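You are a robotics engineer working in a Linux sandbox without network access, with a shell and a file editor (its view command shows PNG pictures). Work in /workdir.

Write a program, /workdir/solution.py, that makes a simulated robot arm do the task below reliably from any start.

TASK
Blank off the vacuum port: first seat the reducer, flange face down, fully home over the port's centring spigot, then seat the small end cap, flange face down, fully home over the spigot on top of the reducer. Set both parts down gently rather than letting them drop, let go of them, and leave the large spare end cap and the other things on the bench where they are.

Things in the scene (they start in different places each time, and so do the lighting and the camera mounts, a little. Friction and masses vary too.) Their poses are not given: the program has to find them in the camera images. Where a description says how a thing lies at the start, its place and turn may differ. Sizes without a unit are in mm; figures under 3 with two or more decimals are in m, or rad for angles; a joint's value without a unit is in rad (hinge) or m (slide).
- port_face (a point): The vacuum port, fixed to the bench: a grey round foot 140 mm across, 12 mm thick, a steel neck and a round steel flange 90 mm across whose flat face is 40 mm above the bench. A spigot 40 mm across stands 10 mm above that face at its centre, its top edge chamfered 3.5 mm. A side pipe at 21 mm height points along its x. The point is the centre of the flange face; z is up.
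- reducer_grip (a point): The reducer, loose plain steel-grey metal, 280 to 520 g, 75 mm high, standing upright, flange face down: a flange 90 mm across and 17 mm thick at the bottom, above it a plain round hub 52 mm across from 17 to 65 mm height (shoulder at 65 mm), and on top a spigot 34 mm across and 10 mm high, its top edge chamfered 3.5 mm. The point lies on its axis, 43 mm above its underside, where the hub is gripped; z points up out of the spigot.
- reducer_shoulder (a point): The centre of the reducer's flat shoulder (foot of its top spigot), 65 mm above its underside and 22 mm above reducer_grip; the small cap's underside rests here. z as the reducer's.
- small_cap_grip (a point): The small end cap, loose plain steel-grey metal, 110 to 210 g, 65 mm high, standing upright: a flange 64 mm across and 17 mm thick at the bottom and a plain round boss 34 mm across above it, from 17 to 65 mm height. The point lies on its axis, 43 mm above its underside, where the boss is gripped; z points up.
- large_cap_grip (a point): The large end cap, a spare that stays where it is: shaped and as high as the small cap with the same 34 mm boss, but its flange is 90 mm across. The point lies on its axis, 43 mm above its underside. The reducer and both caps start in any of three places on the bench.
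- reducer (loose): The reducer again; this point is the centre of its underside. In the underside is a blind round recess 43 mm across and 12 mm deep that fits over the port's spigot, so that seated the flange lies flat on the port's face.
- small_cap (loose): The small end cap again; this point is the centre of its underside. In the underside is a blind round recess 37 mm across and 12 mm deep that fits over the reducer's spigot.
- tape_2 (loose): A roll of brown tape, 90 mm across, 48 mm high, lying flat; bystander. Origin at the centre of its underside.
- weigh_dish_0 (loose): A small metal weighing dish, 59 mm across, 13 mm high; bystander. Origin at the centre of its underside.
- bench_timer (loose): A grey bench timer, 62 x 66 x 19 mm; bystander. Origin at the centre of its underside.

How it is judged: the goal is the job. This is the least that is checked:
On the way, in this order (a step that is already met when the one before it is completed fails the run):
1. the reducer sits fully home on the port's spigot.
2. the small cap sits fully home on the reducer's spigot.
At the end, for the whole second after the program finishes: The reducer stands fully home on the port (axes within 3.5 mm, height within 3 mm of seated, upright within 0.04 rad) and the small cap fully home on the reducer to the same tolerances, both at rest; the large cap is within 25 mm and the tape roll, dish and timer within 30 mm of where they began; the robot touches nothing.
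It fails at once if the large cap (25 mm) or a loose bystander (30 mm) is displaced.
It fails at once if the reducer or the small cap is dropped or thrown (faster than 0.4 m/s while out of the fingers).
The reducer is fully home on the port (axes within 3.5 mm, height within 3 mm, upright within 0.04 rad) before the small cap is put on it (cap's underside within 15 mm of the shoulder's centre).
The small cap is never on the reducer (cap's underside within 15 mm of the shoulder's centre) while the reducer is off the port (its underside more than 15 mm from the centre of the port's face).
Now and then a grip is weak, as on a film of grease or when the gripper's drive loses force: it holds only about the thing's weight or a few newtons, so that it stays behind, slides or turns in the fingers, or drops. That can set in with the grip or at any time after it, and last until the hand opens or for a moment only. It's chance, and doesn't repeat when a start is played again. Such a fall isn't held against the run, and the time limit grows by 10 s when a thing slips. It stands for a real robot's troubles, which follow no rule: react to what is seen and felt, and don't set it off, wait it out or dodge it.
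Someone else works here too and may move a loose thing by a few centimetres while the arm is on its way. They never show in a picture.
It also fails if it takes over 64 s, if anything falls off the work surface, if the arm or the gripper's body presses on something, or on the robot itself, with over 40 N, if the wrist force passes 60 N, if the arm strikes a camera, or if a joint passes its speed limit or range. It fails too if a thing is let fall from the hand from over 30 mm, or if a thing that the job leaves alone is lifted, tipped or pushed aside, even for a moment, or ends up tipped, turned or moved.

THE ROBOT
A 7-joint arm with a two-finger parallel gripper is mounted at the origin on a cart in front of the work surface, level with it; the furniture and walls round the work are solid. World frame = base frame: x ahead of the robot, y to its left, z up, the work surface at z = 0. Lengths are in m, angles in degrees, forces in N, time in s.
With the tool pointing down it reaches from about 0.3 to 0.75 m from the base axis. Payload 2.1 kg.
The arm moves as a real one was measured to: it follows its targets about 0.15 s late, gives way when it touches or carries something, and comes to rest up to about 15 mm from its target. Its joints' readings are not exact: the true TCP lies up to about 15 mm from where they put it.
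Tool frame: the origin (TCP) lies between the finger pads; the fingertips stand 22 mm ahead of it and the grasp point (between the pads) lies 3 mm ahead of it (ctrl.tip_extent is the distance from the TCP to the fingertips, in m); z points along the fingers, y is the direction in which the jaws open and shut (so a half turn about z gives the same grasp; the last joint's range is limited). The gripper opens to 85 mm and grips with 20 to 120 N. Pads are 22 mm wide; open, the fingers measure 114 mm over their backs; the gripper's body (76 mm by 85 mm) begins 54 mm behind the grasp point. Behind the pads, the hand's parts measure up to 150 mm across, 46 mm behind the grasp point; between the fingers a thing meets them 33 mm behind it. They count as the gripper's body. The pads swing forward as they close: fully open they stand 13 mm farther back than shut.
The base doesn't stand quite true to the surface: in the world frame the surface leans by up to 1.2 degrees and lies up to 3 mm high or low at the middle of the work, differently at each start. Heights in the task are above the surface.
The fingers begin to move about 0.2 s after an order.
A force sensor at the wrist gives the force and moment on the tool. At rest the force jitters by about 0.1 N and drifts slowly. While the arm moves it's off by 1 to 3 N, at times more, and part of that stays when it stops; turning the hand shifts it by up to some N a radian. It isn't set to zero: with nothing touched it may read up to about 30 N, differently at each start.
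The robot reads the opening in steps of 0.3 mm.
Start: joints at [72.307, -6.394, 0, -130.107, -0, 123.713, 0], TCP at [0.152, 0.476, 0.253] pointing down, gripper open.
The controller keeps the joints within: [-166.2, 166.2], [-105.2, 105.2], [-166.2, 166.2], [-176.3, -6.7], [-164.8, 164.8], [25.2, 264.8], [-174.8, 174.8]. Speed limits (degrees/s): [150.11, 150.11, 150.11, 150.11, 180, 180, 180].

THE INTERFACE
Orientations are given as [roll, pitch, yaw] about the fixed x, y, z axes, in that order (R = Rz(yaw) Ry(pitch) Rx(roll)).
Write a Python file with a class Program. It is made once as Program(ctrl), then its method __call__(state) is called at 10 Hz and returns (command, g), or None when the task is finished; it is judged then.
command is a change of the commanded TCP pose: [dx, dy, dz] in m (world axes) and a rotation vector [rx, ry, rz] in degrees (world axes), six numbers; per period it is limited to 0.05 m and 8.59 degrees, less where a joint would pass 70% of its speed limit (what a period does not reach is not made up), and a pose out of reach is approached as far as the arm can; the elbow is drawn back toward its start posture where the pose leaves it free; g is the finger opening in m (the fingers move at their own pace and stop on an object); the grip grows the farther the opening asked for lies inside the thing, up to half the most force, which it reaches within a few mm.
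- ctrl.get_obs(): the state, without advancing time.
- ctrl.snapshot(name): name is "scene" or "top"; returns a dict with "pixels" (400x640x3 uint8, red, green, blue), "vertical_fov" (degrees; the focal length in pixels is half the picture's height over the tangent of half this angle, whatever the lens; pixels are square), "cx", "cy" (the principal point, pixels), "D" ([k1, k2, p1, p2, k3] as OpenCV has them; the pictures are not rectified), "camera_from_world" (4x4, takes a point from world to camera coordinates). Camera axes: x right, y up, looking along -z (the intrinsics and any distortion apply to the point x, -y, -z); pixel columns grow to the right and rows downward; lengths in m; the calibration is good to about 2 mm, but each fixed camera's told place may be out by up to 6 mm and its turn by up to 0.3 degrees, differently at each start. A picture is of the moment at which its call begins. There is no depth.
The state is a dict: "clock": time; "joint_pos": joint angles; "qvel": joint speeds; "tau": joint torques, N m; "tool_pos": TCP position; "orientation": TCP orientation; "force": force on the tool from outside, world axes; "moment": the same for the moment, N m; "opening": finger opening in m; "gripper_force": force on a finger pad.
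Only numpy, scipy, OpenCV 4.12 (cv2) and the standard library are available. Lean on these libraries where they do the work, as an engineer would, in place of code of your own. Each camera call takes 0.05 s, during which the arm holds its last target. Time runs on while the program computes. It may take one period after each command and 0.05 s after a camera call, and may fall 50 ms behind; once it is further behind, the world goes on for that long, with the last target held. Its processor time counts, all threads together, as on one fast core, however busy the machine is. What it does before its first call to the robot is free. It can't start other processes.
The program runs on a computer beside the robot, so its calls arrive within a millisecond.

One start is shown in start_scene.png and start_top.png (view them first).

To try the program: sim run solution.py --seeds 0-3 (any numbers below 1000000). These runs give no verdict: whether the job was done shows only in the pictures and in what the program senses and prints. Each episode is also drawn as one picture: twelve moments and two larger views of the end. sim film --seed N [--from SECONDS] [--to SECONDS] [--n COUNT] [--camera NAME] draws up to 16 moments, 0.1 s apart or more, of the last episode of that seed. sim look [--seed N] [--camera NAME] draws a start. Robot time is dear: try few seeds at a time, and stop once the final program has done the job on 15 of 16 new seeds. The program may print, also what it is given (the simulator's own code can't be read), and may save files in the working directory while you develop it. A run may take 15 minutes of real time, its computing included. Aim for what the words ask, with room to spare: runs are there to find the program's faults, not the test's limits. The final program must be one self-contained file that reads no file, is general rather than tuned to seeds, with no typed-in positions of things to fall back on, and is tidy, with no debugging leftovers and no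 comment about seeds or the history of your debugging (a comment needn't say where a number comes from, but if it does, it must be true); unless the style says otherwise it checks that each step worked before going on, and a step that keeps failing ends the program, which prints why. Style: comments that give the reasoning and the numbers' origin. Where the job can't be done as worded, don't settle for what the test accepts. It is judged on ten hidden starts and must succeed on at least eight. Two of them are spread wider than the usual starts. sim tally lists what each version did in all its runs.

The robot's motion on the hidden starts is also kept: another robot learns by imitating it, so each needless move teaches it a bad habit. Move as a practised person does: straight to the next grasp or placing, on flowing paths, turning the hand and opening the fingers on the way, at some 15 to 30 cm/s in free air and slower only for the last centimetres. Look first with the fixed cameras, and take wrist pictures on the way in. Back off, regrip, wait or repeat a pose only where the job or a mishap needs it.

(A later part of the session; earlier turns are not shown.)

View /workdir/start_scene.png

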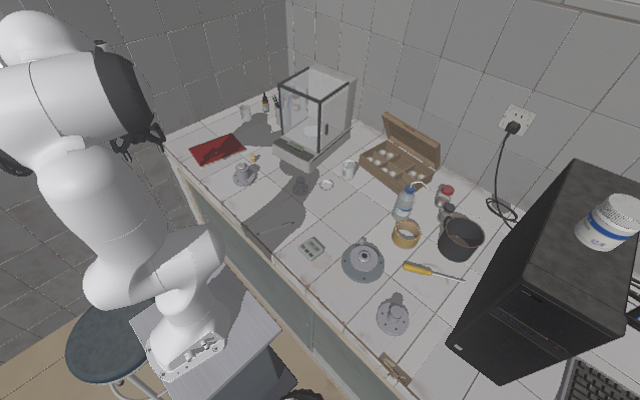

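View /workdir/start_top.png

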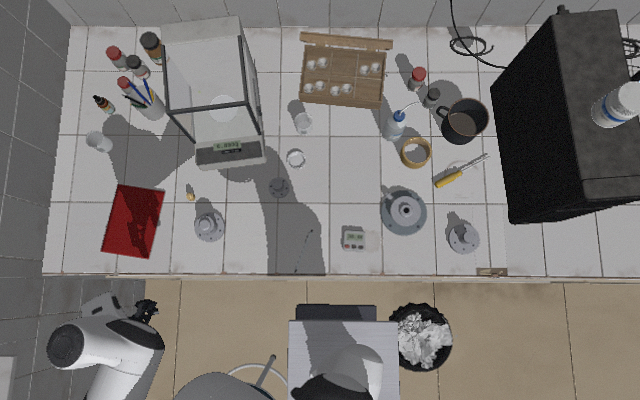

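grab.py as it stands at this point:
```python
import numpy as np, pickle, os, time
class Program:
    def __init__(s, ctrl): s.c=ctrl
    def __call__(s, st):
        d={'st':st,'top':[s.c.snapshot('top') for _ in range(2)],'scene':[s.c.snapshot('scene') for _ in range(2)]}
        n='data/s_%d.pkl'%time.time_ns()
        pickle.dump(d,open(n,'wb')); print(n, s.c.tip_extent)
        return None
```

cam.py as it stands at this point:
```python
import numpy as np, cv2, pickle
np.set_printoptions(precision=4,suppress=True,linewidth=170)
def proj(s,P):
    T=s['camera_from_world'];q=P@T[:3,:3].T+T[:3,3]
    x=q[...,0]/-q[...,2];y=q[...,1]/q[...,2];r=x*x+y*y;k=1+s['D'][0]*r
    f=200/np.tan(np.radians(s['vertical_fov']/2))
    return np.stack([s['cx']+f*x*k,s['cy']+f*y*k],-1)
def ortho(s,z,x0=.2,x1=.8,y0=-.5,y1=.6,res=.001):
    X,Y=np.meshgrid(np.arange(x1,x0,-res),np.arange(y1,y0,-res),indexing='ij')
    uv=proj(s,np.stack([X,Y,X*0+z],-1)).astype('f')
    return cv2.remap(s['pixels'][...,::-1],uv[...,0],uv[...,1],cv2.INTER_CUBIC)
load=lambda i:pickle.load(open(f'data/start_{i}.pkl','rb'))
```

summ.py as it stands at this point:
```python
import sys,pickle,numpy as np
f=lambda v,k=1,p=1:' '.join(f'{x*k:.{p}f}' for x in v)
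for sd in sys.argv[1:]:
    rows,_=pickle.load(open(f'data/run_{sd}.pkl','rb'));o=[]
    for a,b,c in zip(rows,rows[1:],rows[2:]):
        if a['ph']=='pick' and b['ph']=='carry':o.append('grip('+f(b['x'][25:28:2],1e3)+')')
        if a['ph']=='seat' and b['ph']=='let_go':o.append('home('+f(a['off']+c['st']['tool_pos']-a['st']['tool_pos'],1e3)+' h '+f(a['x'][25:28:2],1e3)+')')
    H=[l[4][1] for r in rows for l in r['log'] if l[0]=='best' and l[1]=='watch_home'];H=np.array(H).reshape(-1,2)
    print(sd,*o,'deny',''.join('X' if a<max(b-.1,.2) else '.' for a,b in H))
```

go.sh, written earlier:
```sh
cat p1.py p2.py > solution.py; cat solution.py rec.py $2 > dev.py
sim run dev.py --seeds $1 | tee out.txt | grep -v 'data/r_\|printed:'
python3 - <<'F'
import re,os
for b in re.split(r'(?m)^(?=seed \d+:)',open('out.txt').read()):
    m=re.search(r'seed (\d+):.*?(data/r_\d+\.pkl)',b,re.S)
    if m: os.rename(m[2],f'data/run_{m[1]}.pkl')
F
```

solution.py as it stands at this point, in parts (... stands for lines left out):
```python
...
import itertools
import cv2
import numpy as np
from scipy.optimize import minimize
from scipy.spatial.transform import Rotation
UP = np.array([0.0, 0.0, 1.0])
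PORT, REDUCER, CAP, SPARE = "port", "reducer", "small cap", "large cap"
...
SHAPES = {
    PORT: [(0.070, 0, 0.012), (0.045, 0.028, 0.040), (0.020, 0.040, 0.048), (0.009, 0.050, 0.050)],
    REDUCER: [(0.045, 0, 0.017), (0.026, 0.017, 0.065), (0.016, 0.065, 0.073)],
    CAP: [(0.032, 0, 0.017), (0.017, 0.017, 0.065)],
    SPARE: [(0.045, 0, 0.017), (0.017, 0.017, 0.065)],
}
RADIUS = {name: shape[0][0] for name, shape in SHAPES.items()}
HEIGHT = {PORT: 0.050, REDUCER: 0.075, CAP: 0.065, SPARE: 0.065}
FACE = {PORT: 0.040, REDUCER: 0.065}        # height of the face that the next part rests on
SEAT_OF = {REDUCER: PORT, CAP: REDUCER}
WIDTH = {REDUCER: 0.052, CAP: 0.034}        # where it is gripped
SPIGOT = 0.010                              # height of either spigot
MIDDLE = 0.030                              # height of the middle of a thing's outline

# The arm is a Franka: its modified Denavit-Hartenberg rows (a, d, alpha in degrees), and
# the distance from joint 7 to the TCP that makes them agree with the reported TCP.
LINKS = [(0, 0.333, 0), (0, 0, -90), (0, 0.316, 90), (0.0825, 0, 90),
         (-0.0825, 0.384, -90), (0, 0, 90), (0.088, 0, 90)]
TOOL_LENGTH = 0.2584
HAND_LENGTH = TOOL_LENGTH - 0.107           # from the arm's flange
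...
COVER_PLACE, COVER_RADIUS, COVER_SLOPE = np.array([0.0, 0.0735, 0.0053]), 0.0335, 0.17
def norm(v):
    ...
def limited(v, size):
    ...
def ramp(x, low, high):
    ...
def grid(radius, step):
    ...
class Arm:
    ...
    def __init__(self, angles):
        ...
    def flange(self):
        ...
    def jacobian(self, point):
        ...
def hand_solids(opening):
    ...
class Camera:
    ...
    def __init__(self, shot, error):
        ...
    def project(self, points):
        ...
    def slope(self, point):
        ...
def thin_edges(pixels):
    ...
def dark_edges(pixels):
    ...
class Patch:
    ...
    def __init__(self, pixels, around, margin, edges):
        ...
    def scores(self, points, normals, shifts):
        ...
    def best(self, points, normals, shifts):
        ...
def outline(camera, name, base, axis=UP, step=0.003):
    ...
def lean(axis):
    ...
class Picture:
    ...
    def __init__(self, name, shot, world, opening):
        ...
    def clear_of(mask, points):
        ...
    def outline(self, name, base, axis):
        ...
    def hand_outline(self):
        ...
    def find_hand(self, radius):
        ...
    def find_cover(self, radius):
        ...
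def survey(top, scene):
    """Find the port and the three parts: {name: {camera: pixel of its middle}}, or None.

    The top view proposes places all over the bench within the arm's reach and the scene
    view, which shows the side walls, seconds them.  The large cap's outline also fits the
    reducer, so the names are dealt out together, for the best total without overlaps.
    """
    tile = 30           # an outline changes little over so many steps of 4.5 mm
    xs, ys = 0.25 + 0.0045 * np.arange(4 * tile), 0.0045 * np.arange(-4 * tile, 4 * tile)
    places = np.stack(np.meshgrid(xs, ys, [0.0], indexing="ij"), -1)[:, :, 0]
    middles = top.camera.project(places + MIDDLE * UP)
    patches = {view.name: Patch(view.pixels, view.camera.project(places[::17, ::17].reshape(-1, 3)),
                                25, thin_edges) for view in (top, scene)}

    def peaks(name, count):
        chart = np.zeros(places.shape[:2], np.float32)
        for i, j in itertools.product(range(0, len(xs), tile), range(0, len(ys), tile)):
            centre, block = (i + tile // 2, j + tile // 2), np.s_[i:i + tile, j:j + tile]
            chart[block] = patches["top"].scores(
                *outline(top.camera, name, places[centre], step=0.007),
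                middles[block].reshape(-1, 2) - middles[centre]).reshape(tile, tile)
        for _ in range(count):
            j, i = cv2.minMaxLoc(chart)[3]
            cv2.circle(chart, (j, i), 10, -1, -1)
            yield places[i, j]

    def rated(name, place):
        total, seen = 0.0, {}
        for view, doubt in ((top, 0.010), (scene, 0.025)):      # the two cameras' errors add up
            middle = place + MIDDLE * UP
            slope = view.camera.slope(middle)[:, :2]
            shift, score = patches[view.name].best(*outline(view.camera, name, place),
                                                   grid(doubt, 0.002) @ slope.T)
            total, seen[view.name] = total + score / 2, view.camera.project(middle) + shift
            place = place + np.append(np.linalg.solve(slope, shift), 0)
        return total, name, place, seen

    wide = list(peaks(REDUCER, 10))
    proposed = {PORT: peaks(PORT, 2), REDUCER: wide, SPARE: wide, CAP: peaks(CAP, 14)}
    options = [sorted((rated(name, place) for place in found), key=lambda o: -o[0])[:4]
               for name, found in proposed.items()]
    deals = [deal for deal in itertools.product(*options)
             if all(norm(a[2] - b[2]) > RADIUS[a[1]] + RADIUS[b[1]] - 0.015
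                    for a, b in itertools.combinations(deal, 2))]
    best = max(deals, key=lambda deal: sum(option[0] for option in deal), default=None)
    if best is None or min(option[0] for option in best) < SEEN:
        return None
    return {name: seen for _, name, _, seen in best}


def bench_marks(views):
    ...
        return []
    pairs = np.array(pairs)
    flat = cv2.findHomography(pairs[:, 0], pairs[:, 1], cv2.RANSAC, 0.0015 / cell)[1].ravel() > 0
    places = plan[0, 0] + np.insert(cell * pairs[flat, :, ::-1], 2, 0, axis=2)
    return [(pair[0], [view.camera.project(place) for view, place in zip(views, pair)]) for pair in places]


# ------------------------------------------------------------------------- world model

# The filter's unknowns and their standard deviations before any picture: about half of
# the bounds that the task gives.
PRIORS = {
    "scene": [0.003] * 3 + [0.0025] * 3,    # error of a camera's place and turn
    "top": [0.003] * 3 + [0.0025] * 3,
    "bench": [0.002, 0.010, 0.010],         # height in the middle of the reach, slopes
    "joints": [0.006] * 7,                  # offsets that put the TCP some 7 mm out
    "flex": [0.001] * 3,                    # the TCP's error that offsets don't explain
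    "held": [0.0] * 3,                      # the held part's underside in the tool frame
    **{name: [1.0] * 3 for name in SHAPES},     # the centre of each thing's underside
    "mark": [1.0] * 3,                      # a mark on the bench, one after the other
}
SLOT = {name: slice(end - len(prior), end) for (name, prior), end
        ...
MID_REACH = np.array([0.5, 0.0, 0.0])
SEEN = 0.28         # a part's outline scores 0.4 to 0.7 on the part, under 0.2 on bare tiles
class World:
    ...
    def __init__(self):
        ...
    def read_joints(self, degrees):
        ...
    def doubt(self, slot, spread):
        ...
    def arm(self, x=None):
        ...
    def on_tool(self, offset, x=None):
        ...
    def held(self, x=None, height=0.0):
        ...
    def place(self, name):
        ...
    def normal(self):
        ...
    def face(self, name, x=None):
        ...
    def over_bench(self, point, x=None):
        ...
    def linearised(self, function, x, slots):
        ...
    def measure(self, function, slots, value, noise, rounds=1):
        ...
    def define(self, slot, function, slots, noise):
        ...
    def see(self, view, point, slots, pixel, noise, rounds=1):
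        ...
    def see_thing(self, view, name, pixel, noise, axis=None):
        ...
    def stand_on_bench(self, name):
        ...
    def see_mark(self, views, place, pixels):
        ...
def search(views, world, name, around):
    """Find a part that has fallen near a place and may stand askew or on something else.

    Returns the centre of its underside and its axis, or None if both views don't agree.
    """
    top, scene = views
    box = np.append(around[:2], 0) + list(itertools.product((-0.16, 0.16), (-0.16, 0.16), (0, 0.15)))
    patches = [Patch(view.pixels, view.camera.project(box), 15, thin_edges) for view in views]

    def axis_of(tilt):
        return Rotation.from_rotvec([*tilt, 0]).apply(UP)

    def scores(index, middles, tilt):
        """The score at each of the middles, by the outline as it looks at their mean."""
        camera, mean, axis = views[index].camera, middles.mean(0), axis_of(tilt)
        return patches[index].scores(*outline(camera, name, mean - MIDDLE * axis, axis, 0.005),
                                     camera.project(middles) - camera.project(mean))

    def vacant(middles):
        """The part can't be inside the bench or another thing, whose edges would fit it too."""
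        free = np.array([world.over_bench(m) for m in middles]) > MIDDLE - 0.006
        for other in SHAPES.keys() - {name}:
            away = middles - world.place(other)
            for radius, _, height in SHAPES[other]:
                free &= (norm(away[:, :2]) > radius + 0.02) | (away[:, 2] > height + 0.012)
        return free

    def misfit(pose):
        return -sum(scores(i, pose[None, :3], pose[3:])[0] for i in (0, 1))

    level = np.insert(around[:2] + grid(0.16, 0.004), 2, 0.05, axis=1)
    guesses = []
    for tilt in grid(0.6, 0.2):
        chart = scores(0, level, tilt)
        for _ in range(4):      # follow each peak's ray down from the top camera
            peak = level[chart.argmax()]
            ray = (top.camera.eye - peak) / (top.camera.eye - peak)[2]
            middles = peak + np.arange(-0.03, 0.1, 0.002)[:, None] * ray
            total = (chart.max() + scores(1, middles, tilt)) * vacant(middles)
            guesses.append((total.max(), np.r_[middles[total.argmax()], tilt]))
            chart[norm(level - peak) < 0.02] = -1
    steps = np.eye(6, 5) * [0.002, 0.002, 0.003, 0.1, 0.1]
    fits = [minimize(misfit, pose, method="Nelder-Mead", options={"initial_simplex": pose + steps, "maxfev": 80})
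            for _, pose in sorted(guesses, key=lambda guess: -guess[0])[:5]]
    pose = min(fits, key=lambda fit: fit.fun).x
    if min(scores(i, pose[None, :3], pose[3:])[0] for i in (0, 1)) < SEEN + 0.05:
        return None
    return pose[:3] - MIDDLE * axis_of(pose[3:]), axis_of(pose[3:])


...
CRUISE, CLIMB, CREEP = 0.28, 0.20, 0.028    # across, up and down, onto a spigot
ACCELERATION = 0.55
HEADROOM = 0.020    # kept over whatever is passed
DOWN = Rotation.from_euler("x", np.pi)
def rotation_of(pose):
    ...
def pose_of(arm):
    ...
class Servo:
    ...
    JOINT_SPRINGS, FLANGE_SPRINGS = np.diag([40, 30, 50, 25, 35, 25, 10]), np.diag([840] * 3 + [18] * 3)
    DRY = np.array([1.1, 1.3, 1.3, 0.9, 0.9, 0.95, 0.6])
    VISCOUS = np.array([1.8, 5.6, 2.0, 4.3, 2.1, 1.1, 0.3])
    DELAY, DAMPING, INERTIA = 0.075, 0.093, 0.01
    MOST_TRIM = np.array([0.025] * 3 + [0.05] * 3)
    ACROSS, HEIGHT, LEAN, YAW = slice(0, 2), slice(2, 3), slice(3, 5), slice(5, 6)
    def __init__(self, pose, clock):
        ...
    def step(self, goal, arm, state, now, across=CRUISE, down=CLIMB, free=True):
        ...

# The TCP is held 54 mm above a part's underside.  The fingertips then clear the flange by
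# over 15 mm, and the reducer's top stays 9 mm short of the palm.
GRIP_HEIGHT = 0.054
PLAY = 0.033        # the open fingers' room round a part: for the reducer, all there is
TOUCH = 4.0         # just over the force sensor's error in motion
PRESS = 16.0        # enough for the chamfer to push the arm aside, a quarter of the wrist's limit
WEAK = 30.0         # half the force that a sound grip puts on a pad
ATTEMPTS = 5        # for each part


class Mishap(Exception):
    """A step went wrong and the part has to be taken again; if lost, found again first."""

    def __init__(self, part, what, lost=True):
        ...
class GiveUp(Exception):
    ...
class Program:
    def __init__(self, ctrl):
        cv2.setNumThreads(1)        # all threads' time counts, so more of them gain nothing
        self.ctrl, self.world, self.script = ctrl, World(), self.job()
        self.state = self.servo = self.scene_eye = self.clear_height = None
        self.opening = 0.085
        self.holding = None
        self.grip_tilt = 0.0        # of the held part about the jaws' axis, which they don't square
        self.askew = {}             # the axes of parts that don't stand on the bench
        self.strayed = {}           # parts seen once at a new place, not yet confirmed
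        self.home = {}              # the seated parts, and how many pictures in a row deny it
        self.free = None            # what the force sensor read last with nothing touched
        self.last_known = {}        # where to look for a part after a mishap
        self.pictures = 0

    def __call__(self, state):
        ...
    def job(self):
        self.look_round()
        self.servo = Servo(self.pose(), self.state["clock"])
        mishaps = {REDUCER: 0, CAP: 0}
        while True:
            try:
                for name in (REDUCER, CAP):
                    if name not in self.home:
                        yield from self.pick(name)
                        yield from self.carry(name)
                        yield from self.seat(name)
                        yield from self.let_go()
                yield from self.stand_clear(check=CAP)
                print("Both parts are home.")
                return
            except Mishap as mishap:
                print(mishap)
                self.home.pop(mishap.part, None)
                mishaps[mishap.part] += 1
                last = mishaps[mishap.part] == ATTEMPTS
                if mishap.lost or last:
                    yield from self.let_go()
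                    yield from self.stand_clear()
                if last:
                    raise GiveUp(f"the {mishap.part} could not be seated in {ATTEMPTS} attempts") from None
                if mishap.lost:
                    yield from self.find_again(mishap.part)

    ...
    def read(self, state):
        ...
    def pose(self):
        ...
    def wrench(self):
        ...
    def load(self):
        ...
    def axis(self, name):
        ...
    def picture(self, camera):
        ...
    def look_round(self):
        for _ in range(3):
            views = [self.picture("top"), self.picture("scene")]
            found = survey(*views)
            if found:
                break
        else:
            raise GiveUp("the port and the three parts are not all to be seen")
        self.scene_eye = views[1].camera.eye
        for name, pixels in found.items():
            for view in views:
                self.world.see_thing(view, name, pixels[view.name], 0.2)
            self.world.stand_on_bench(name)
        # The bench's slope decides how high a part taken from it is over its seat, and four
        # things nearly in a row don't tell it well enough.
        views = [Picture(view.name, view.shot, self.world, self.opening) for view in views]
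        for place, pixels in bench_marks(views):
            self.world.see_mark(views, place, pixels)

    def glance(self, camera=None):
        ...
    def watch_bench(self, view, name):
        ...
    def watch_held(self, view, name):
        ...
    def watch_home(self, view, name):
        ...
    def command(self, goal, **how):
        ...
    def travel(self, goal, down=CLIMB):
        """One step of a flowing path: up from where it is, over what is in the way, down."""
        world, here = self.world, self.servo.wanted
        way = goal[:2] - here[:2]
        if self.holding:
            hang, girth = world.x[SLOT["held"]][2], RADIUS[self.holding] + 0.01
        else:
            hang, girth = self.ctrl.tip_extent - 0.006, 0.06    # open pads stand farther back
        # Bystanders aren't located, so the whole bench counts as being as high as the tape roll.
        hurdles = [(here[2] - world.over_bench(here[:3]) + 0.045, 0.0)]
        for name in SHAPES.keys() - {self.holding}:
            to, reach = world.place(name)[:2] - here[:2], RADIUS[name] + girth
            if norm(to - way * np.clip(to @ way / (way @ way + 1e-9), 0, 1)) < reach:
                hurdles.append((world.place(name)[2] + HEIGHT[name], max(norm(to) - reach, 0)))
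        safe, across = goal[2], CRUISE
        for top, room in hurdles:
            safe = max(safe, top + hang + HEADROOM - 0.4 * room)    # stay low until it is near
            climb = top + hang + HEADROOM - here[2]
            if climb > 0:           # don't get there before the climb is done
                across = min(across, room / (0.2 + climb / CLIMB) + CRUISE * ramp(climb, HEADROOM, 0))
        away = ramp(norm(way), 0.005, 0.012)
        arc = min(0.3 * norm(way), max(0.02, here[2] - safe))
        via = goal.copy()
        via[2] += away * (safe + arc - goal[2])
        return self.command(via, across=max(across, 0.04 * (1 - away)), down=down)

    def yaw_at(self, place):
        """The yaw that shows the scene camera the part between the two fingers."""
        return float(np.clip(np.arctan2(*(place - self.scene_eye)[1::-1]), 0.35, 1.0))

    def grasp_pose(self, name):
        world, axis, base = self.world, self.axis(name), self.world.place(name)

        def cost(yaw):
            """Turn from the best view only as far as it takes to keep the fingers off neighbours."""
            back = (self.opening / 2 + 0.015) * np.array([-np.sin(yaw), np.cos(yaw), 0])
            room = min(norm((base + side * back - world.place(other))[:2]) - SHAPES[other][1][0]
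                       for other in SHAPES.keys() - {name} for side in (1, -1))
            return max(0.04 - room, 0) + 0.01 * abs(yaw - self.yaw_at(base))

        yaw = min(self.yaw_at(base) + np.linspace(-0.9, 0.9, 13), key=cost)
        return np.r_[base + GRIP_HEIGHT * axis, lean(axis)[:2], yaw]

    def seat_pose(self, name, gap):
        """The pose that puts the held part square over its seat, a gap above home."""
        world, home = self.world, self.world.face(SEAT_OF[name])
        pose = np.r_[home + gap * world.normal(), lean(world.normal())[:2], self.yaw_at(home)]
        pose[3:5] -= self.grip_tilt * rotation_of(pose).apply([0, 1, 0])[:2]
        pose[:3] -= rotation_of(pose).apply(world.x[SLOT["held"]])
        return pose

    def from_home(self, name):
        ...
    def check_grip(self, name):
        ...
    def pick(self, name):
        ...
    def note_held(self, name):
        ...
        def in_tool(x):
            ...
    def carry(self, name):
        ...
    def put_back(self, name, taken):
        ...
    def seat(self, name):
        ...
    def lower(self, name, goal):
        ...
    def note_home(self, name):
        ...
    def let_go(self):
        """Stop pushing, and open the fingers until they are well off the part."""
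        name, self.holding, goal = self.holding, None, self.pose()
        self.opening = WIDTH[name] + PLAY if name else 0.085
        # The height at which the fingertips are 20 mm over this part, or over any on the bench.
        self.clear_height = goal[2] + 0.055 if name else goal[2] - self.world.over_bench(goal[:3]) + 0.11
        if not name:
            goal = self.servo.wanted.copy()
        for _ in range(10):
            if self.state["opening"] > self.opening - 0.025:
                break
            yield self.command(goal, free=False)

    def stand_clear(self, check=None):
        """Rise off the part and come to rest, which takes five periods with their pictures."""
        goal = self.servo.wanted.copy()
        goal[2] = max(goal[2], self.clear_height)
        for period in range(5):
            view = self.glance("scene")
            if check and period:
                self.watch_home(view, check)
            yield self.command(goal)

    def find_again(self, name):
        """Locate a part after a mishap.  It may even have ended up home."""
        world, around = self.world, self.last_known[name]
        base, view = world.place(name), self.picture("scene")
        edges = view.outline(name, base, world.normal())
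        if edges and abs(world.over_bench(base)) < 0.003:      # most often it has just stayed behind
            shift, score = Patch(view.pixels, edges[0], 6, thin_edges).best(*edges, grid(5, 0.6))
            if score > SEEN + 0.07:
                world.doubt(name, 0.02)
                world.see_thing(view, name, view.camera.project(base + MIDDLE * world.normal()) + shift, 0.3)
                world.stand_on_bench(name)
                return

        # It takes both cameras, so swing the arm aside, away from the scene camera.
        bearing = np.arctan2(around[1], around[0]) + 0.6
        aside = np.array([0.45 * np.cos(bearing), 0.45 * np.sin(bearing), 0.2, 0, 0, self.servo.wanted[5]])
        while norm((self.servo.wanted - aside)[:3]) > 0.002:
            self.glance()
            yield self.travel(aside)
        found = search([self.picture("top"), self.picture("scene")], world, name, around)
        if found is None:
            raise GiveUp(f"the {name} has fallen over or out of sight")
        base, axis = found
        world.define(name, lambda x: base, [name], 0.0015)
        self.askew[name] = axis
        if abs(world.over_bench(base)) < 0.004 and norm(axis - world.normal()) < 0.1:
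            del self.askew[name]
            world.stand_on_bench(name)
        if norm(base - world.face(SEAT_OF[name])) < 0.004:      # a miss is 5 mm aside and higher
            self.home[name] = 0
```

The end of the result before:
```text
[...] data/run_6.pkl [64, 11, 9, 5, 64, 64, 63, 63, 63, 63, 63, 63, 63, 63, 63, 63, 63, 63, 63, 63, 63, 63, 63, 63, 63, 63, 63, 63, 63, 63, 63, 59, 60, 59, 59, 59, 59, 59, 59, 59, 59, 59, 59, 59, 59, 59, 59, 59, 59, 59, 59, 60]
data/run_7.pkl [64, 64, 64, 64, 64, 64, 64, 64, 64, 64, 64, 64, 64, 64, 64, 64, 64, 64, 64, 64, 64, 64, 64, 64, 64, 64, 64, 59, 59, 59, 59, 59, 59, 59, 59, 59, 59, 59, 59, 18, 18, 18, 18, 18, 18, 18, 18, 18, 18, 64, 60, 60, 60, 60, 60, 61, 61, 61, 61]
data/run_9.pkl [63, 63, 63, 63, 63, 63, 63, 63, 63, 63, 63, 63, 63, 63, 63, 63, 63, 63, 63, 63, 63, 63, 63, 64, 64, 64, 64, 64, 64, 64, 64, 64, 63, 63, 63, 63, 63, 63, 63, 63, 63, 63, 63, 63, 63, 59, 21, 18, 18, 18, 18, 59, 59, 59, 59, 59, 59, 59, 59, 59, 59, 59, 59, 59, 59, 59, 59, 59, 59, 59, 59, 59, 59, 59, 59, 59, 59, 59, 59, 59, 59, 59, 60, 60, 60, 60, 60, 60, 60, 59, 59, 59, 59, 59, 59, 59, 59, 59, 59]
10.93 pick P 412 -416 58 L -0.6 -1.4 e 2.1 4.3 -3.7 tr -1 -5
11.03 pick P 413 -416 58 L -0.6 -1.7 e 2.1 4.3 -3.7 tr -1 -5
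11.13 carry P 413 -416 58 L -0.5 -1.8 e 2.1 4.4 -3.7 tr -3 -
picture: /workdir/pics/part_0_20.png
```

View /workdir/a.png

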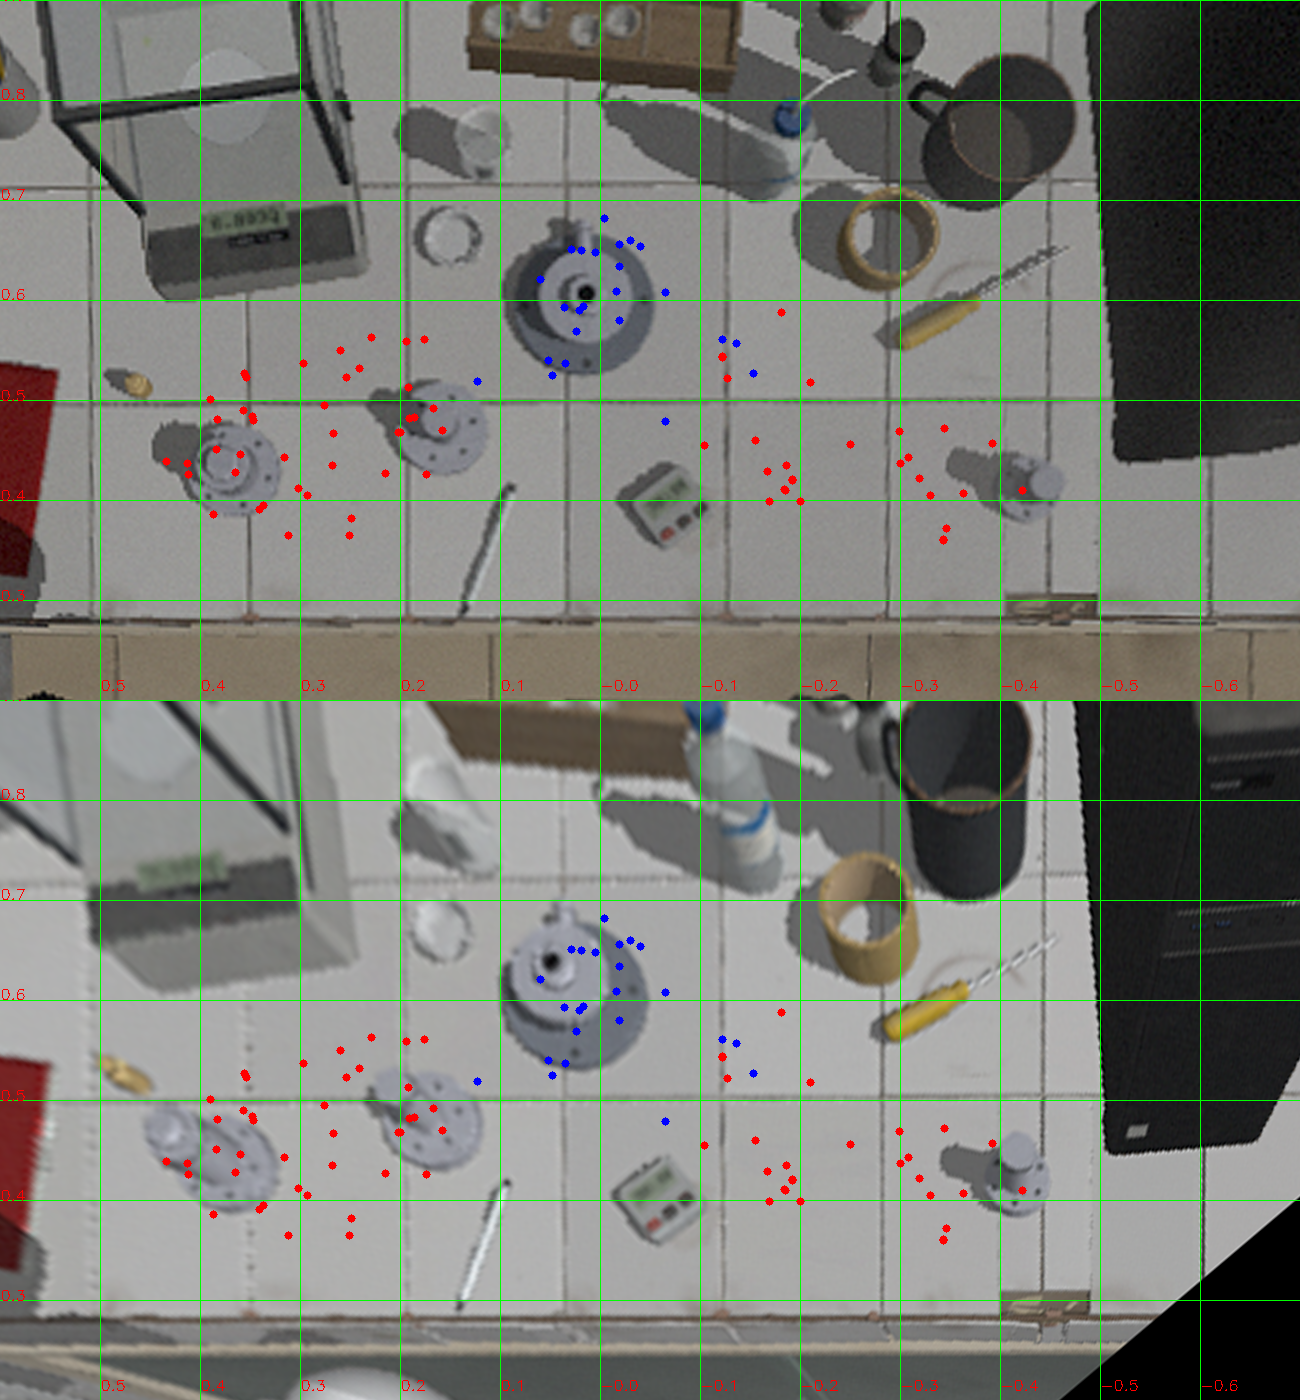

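```bash
cd /workdir; export OMP_NUM_THREADS=1 OPENBLAS_NUM_THREADS=1; python3 - <<'E'
def rep(a,b):
    global s
    assert a in s,a
    s=s.replace(a,b)
def cut(a,b,new):
    global s
    i=s.index(a);j=s.index(b,i);s=s[:i]+new+s[j:]
s=open('p1.py').read()
rep('''

# ------------------------------------------------------------------------- world model''','''

def furniture(top):
    """Places (x, y) under big dark things such as the computer, which count as tall."""
    plan = np.stack(np.meshgrid(np.arange(0.3, 0.9, 0.008), np.arange(-0.62, 0.55, 0.008), [0.0],
                                indexing="ij"), -1)[:, :, 0]
    value = cv2.remap(top.pixels.max(2), np.float32(top.camera.project(plan)), None, cv2.INTER_LINEAR)
    dark = np.uint8(value < 0.35 * np.median(value))        # a shadow keeps over half the light
    return plan[cv2.morphologyEx(dark, cv2.MORPH_OPEN, np.ones((7, 7), np.uint8)) > 0, :2]


# ------------------------------------------------------------------------- world model''')
rep('''        for _ in range(count):
''','''        chart[norm(places) > 0.75] = -1
        for _ in range(count):
''')
open('p1.py','w').write(s)
s=open('p2.py').read()
cut('        def cost(yaw)','        yaw = min(','''        def cost(yaw):
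            """Turn from the best view only as far as it takes to keep the hand off neighbours."""
            jaws = np.array([-np.sin(yaw), np.cos(yaw)]) * [[1], [-1]]
            backs = base[:2] + (self.opening / 2 + 0.015) * jaws
            room = min(norm(backs - world.place(other)[:2]).min() - SHAPES[other][1][0]
                       for other in SHAPES.keys() - {name})
            # Higher up, the knuckles stand out, and so does a bracket 45 degrees round the wrist.
            bracket = 0.09 * np.array([np.cos(yaw - np.pi / 4), np.sin(yaw - np.pi / 4)])
            widest = base[:2] + np.vstack([(self.opening / 2 + 0.033) * jaws, bracket])
            room = norm(widest[:, None] - self.furniture).min(initial=room)
            return max(0.04 - room, 0) + 0.01 * abs(yaw - self.yaw_at(base))

''')
rep("self.scene_eye = views[1].camera.eye","self.furniture, self.scene_eye = furniture(views[0]), views[1].camera.eye")
rep("self.servo = self.scene_eye =","self.servo = self.furniture = self.scene_eye =")
rep("here[:3]) + 0.045, 0.0)]","here[:3]) + 0.048, 0.0)]")
rep('''        arc = min(0.3 * norm(way), max(0.02, here[2] - safe))
''','''        # An empty hand that starts high sinks on a slope; a part is carried low, so that it
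        # stays on its feet should it fall.
        arc = min(0.3 * norm(way), 0.01 if self.holding else max(0.01, self.ceiling - safe))
        self.ceiling = min(self.ceiling, here[2])
''')
rep("        self.pictures = 0\n","        self.ceiling = np.inf       # a trip stays under the height it began at, hurdles apart\n        self.pictures = 0\n")
rep("        self.clear_height = goal[2] + 0.055","        self.ceiling = goal[2] + 0.055");rep("self.clear_height)","self.ceiling)");rep(" = self.clear_height = None"," = None")
rep("        self.ceiling = min(self.ceiling, here[2])\n","")
rep("self.ceiling = np.inf       # a trip stays under the height it began at, hurdles apart","self.ceiling = None         # the height from which the empty hand sets out")
rep('''        mishaps = {RED''','''        self.ceiling = self.pose()[2]
        mishaps = {RED''')
rep("WEAK = 30.0         # half the force that a sound grip puts on a pad","WEAK = 25.0         # a sound grip puts 60 N on a pad")
rep('''    if min(scores(i, pose[None, :3], pose[3:])[0] for i in (0, 1)) < SEEN + 0.05:''','''    each = [scores(i, pose[None, :3], pose[3:])[0] for i in (0, 1)]
    if min(each) < SEEN or np.mean(each) < 0.37:        # other round things reach about 0.35''')
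rep('''                world.doubt(name, 0.02)
''','''                self.askew.pop(name, None)
                world.doubt(name, 0.02)
''')
open('p2.py','w').write(s)
E
cat p1.py p2.py > solution.py
sim run grab.py --seeds 24-63 > out.txt; python3 - <<'E'
import re,os
for s,f in re.findall(r'seed (\d+):.*?(data/s_\d+\.pkl)',open('out.txt').read(),re.S): os.rename(f,f'data/start_{s}.pkl')
E
cat > t5.py <<'E'
src=open('solution.py').read().replace("    if best is None or min","    global DEALS;DEALS=deals\n    if best is None or min")
exec(src)
from cam import load,ortho
T=[];M=[]
for i in range(64):
    d=load(i);w=World();w.read_joints(d['st']['joint_pos']);vs=[Picture(c,d[c][0],w,.085) for c in('top','scene')];f=survey(*vs)
    D=sorted(DEALS,key=lambda d:-sum(o[0] for o in d));b=D[0]
    n=next(q for q in D if max(norm(x[2]-y[2]) for x,y in zip(q,b))>.03)
    M.append((round(sum(o[0] for o in b)-sum(o[0] for o in n),2),i,[round(o[0],2) for o in b],[(x[1],x[2][:2].round(2)) for x,y in zip(n,b) if norm(x[2]-y[2])>.03],round(min(norm(furniture(vs[0])-o[2][:2]).min() for o in b[1:]),3),len(bench_marks(vs))))
    I=ortho(d['top'][0],.03,x0=.28,x1=.78,y0=-.52,y1=.52,res=.004).copy()
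    for o in b:cv2.putText(I,o[1][0].upper(),(int((.52-o[2][1])/.004)+8,int((.78-o[2][0])/.004)-6),0,.45,(0,0,255))
    cv2.putText(I,str(i),(0,120),0,.45,(255,0,0));T.append(I)
for m in sorted(M,key=lambda m:m[0])[:12]:print(m)
print(sorted((m[4],m[1]) for m in M)[:6],sorted((m[5],m[1]) for m in M)[:6])
T+=[T[0]*0]*6;cv2.imwrite('a.png',np.vstack([np.hstack(T[i:i+7]) for i in range(0,70,7)]))
E
python3 t5.py
```

View /workdir/a.png

```text
(0.02, 50, [0.63, 0.54, 0.51, 0.37], [('small cap', array([0.47, 0.  ]))], np.float64(0.245), 36)
(0.08, 11, [0.54, 0.51, 0.41, 0.4], [('small cap', array([ 0.35, -0.01]))], np.float64(0.324), 32)
(0.11, 13, [0.68, 0.55, 0.59, 0.47], [('small cap', array([0.64, 0.14]))], np.float64(0.207), 38)
(0.13, 28, [0.71, 0.6, 0.53, 0.47], [('small cap', array([0.65, 0.18]))], np.float64(0.329), 43)
(0.13, 44, [0.62, 0.53, 0.56, 0.46], [('small cap', array([0.66, 0.18]))], np.float64(0.417), 61)
(0.13, 45, [0.62, 0.45, 0.54, 0.56], [('reducer', array([ 0.67, -0.26]))], np.float64(0.194), 24)
(0.14, 24, [0.71, 0.56, 0.48, 0.49], [('large cap', array([ 0.66, -0.28]))], np.float64(0.155), 30)
(0.14, 52, [0.65, 0.46, 0.53, 0.59], [('reducer', array([ 0.64, -0.25]))], np.float64(0.206), 44)
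(0.15, 6, [0.69, 0.62, 0.54, 0.49], [('small cap', array([0.61, 0.17]))], np.float64(0.382), 35)
(0.15, 25, [0.57, 0.52, 0.53, 0.5], [('small cap', array([0.62, 0.16]))], np.float64(0.293), 57)
(0.16, 48, [0.68, 0.51, 0.59, 0.54], [('small cap', array([0.64, 0.12]))], np.float64(0.25), 33)
(0.17, 9, [0.7, 0.57, 0.62, 0.53], [('small cap', array([0.61, 0.15]))], np.float64(0.259), 42)
[(np.float64(0.109), 31), (np.float64(0.112), 4), (np.float64(0.112), 20), (np.float64(0.143), 19), (np.float64(0.146), 37), (np.float64(0.149), 8)] [(0, 40), (20, 29), (22, 62), (24, 45), (25, 4), (27, 5)]
```

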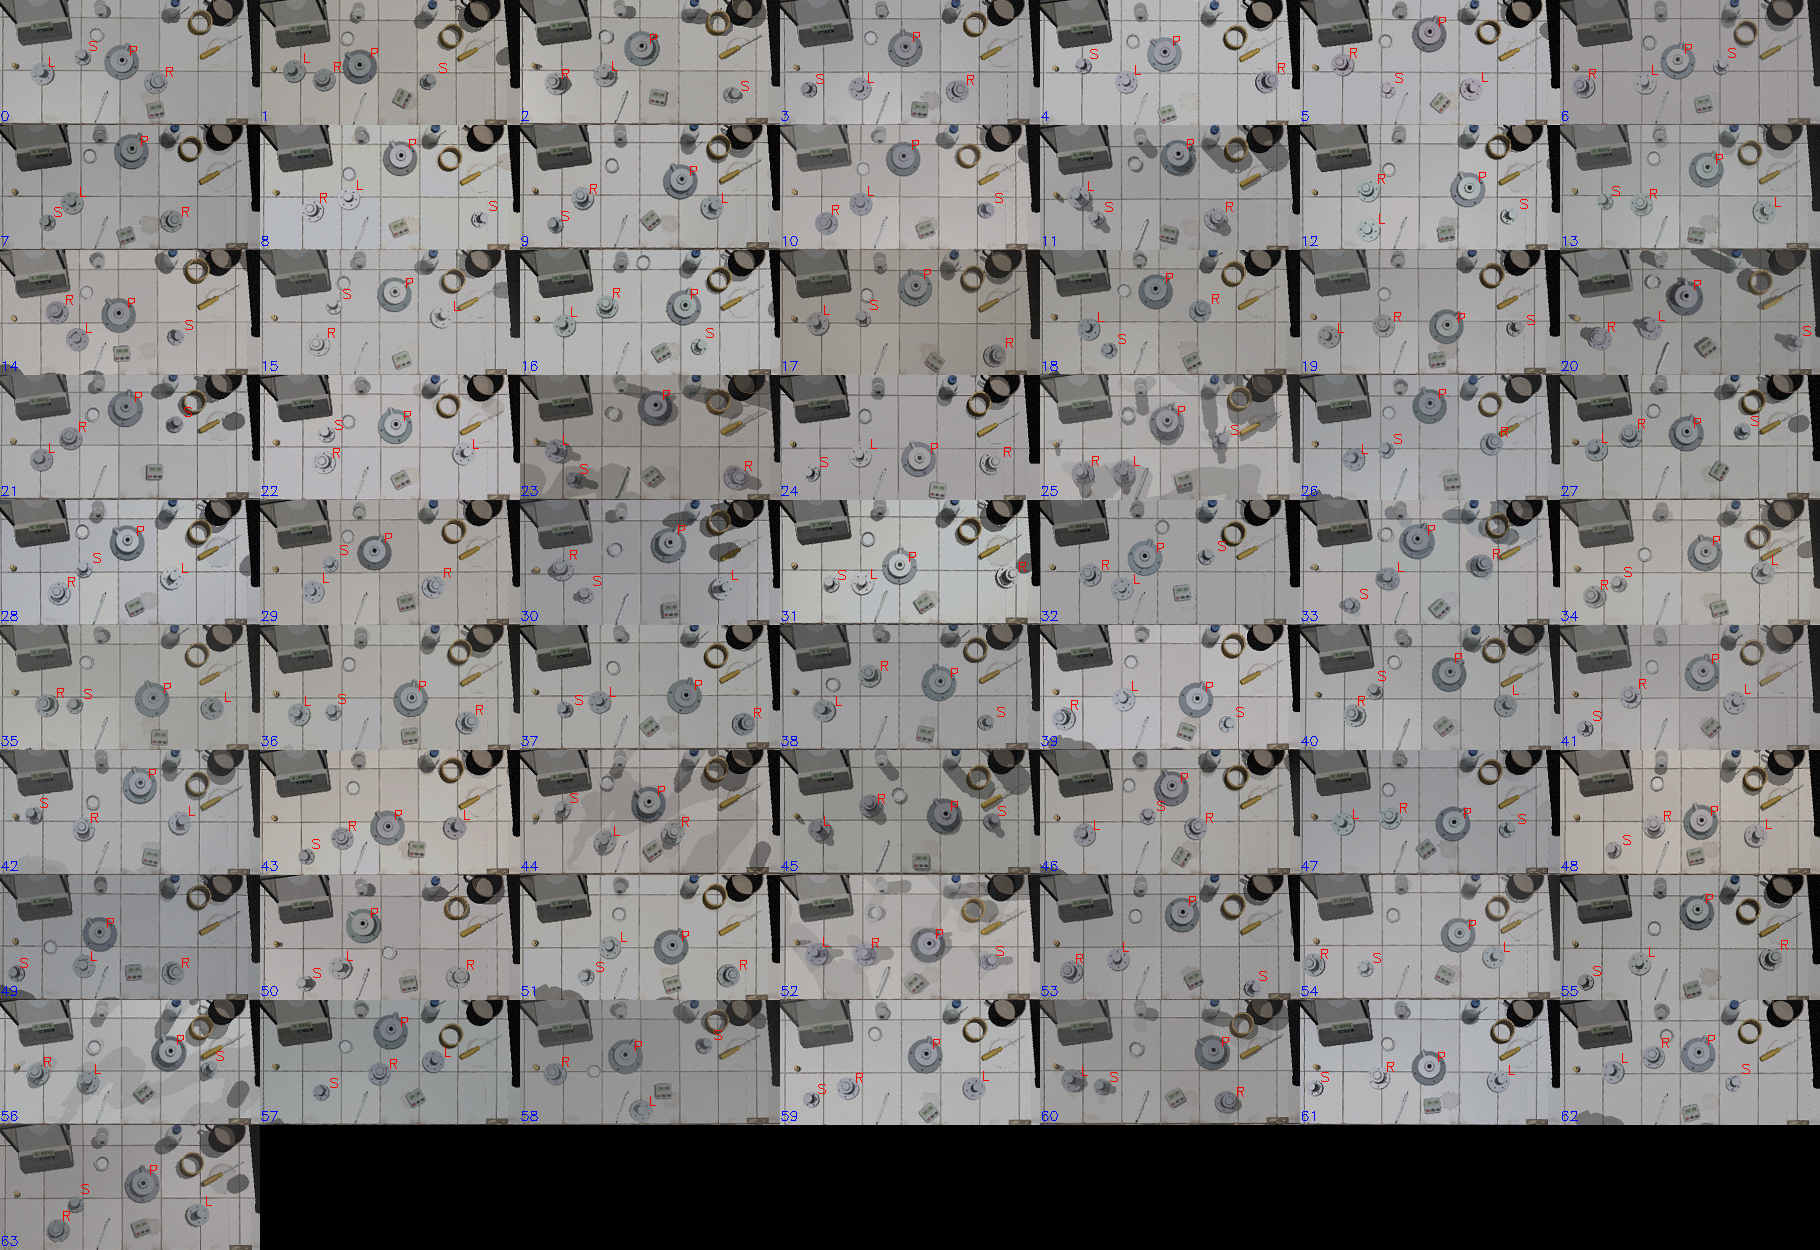

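```bash
cd /workdir; export OMP_NUM_THREADS=1 OPENBLAS_NUM_THREADS=1; python3 - <<'E'
def rep(a,b):
    global s
    assert a in s,a
    s=s.replace(a,b)
s=open('p1.py').read()
rep('''        return total, name, place, seen
''','''            if view is top and name in BOLT_CIRCLE:
                total += 0.2 * holes(place, BOLT_CIRCLE[name])
        return total, name, place, seen
''')
rep('''    def rated(name''','''    grey = np.log(np.float32(cv2.cvtColor(top.pixels, cv2.COLOR_RGB2GRAY)) + 20)
    specks = cv2.morphologyEx(grey, cv2.MORPH_BLACKHAT, np.ones((3, 3), np.uint8))

    def holes(place, radius):
        """How plainly six dark bolt holes show, 0 to 1.  The dish and the tape have none."""
        a = np.linspace(0, 2 * np.pi, 90, endpoint=False)
        ring = top.camera.project(place + np.c_[radius * np.cos(a), radius * np.sin(a), 0 * a + 0.017])
        dark = cv2.remap(specks, np.float32(ring).reshape(6, 15, 2), None, cv2.INTER_LINEAR)
        by_turn = np.median(dark, 0)
        return ramp(by_turn.max() - np.median(by_turn), 0.05, 0.2)

    def rated(name''')
rep("SPIGOT = 0.010 ","BOLT_CIRCLE = {REDUCER: 0.0355, CAP: 0.0245, SPARE: 0.031}      # radii, midway across the flange\nSPIGOT = 0.010 ")
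open('p1.py','w').write(s)
E
cat p1.py p2.py > solution.py; python3 t5.py; cat > t6.py <<'E'
from solution import *
from cam import load
R=np.arange(.02,.042,.001);A={n:[] for n in BOLT_CIRCLE}
for i in list(range(8))+[40,50]:
    d=load(i);it=iter([d['top'][0],d['scene'][0]])
    class C:
        get_obs=lambda s:d['st']
        snapshot=lambda s,n:d[n][0]
    p=Program(C());p.read(d['st']);p.look_round();top=p.picture('top');print(i,len(bench_marks([top,p.picture('scene')])),end='; ')
    sp=cv2.morphologyEx(np.log(np.float32(top.pixels[...,1])+20),cv2.MORPH_BLACKHAT,np.ones((3,3)));a=np.arange(90)*np.pi/45
    for n in A:A[n].append([np.median(cv2.remap(sp,np.float32(top.camera.project(p.world.place(n)+np.c_[r*np.cos(a),r*np.sin(a),0*a+.017])).reshape(6,15,2),None,1),0).max() for r in R])
for n in A:print(n,R[np.argmax(A[n],1)].round(3),np.max(A[n],1).round(2))
E
python3 t6.py
```

```text
(0.21, 11, [0.54, 0.71, 0.61, 0.6], [('small cap', array([0.63, 0.13]))], np.float64(0.324), 32)
(0.22, 50, [0.63, 0.74, 0.71, 0.57], [('small cap', array([0.47, 0.  ]))], np.float64(0.245), 36)
(0.28, 20, [0.61, 0.71, 0.71, 0.57], [('small cap', array([0.65, 0.15]))], np.float64(0.112), 42)
(0.3, 48, [0.68, 0.71, 0.79, 0.74], [('small cap', array([ 0.47, -0.53]))], np.float64(0.25), 33)
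(0.31, 13, [0.68, 0.75, 0.79, 0.67], [('small cap', array([0.64, 0.14]))], np.float64(0.207), 38)
(0.32, 44, [0.62, 0.73, 0.76, 0.66], [('small cap', array([ 0.48, -0.53]))], np.float64(0.417), 61)
(0.33, 24, [0.71, 0.76, 0.68, 0.69], [('large cap', array([ 0.66, -0.28]))], np.float64(0.155), 30)
(0.33, 28, [0.71, 0.8, 0.73, 0.67], [('small cap', array([0.65, 0.18]))], np.float64(0.329), 43)
(0.33, 45, [0.62, 0.65, 0.74, 0.76], [('reducer', array([ 0.67, -0.26]))], np.float64(0.194), 24)
(0.34, 25, [0.57, 0.72, 0.73, 0.7], [('small cap', array([0.62, 0.16]))], np.float64(0.293), 57)
(0.34, 30, [0.61, 0.72, 0.68, 0.7], [('large cap', array([ 0.71, -0.27]))], np.float64(0.22), 32)
(0.34, 52, [0.65, 0.66, 0.73, 0.79], [('reducer', array([ 0.64, -0.25]))], np.float64(0.206), 44)
[(np.float64(0.109), 31), (np.float64(0.112), 4), (np.float64(0.112), 20), (np.float64(0.143), 19), (np.float64(0.146), 37), (np.float64(0.149), 8)] [(0, 40), (20, 29), (22, 62), (24, 45), (25, 4), (27, 5)]
0 39; 1 42; 2 34; 3 39; 4 33; 5 38; 6 27; 7 33; 40 38; 50 37; reducer [0.035 0.035 0.035 0.036 0.035 0.036 0.036 0.036 0.035 0.035] [0.32 0.32 0.31 0.37 0.42 0.41 0.38 0.49 0.29 0.42]
small cap [0.025 0.025 0.025 0.025 0.026 0.025 0.025 0.025 0.026 0.025] [0.31 0.31 0.43 0.43 0.39 0.36 0.28 0.4  0.27 0.31]
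large cap [0.031 0.031 0.032 0.031 0.03  0.031 0.031 0.031 0.031 0.031] [0.34 0.36 0.34 0.52 0.4  0.4  0.29 0.42 0.41 0.33]
```

```bash
cd /workdir; sed -i 's/CAP: 0.0245, SPARE: 0.031}      # radii, midway across the flange/CAP: 0.025, SPARE: 0.031}       # radii, measured in the pictures/' p1.py; rm data/run_{0,1,2,3,4,5}.pkl; bash go.sh 31,35,44,49,50,54,58,25 | grep -v drawn; python3 summ.py 31 35 44 49 50 54 58 25
```

```text
seed 31: ran (18.19 s, 0.44 s of it while the program computed)
  peaks (forces smoothed over 0.04 s; joint_speed as a share of its limit): {'wrist_N': 7.34, 'joint_speed': 0.54}; upsets: ['reducer was moved 18 mm at 3.5 s']
    Both parts are home.
seed 35: ran (16.98 s, 0.28 s of it while the program computed)
  peaks (forces smoothed over 0.04 s; joint_speed as a share of its limit): {'wrist_N': 11.34, 'joint_speed': 0.24}; upsets: ['reducer was moved 22 mm at 1.0 s']
    Both parts are home.
seed 44: ran (16.76 s, 0.51 s of it while the program computed)
  peaks (forces smoothed over 0.04 s; joint_speed as a share of its limit): {'wrist_N': 10.33, 'joint_speed': 0.31}
    Both parts are home.
seed 49: ran (17.83 s, 0.58 s of it while the program computed)
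  peaks (forces smoothed over 0.04 s; joint_speed as a share of its limit): {'wrist_N': 8.91, 'joint_speed': 0.47}; upsets: ['reducer was moved 26 mm at 2.9 s']
    Both parts are home.
seed 50: ran (21.52 s, 0.42 s of it while the program computed)
  peaks (forces smoothed over 0.04 s; joint_speed as a share of its limit): {'wrist_N': 8.5, 'joint_speed': 0.48}
    The small cap was gripped too weakly.
    Both parts are home.
seed 54: ran (19.07 s, 0.53 s of it while the program computed)
  peaks (forces smoothed over 0.04 s; joint_speed as a share of its limit): {'wrist_N': 9.88, 'joint_speed': 0.27}; upsets: ['reducer was moved 30 mm at 1.4 s']
    Both parts are home.
seed 58: ran (15.94 s, 0.54 s of it while the program computed)
  peaks (forces smoothed over 0.04 s; joint_speed as a share of its limit): {'wrist_N': 9.76, 'joint_speed': 0.2}; upsets: ['reducer was moved 17 mm at 1.4 s']
    Both parts are home.
seed 25: ran (15.96 s, 0.56 s of it while the program computed)
  peaks (forces smoothed over 0.04 s; joint_speed as a share of its limit): {'wrist_N': 10.9, 'joint_speed': 0.24}
    Both parts are home.
8 run
31 grip(0.3 55.1) home(3.3 -0.0 0.5 h 1.1 55.9) grip(-1.3 52.6) home(-0.2 1.9 -0.5 h -1.8 51.9) deny ..................
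35 grip(-0.4 53.7) home(-0.1 0.9 -1.5 h -1.5 52.4) grip(-0.7 52.6) home(-0.2 0.3 -0.2 h -0.9 51.8) deny ...................
44 grip(1.3 52.3) home(1.0 0.2 0.0 h 1.0 51.7) grip(-0.8 53.6) home(-0.2 0.8 -0.3 h -2.3 52.5) deny ....................
49 grip(1.7 55.4) home(0.9 0.5 -1.1 h 1.9 55.5) grip(-1.0 53.5) home(-0.8 0.6 -0.2 h -2.3 51.7) deny ...................
50 grip(0.5 55.7) home(1.1 -0.3 0.5 h 0.8 56.2) grip(2.8 58.4) grip(-2.4 57.2) home(-2.9 -3.5 -10.2 h -5.3 66.9) deny ........................
54 grip(0.4 54.6) home(-0.7 -3.2 5.1 h -2.4 55.0) grip(-1.9 53.0) home(-1.3 0.6 -0.4 h -2.2 51.7) deny ....................
58 grip(0.1 54.1) home(1.6 -1.1 -0.3 h -1.5 53.5) grip(-0.2 52.9) home(1.8 0.3 -1.1 h 0.3 54.0) deny ...................
25 grip(-0.3 53.8) home(-0.8 -0.8 -0.9 h -1.5 53.3) grip(-0.2 52.6) home(-0.8 -1.3 0.5 h 0.1 52.8) deny ..............
```

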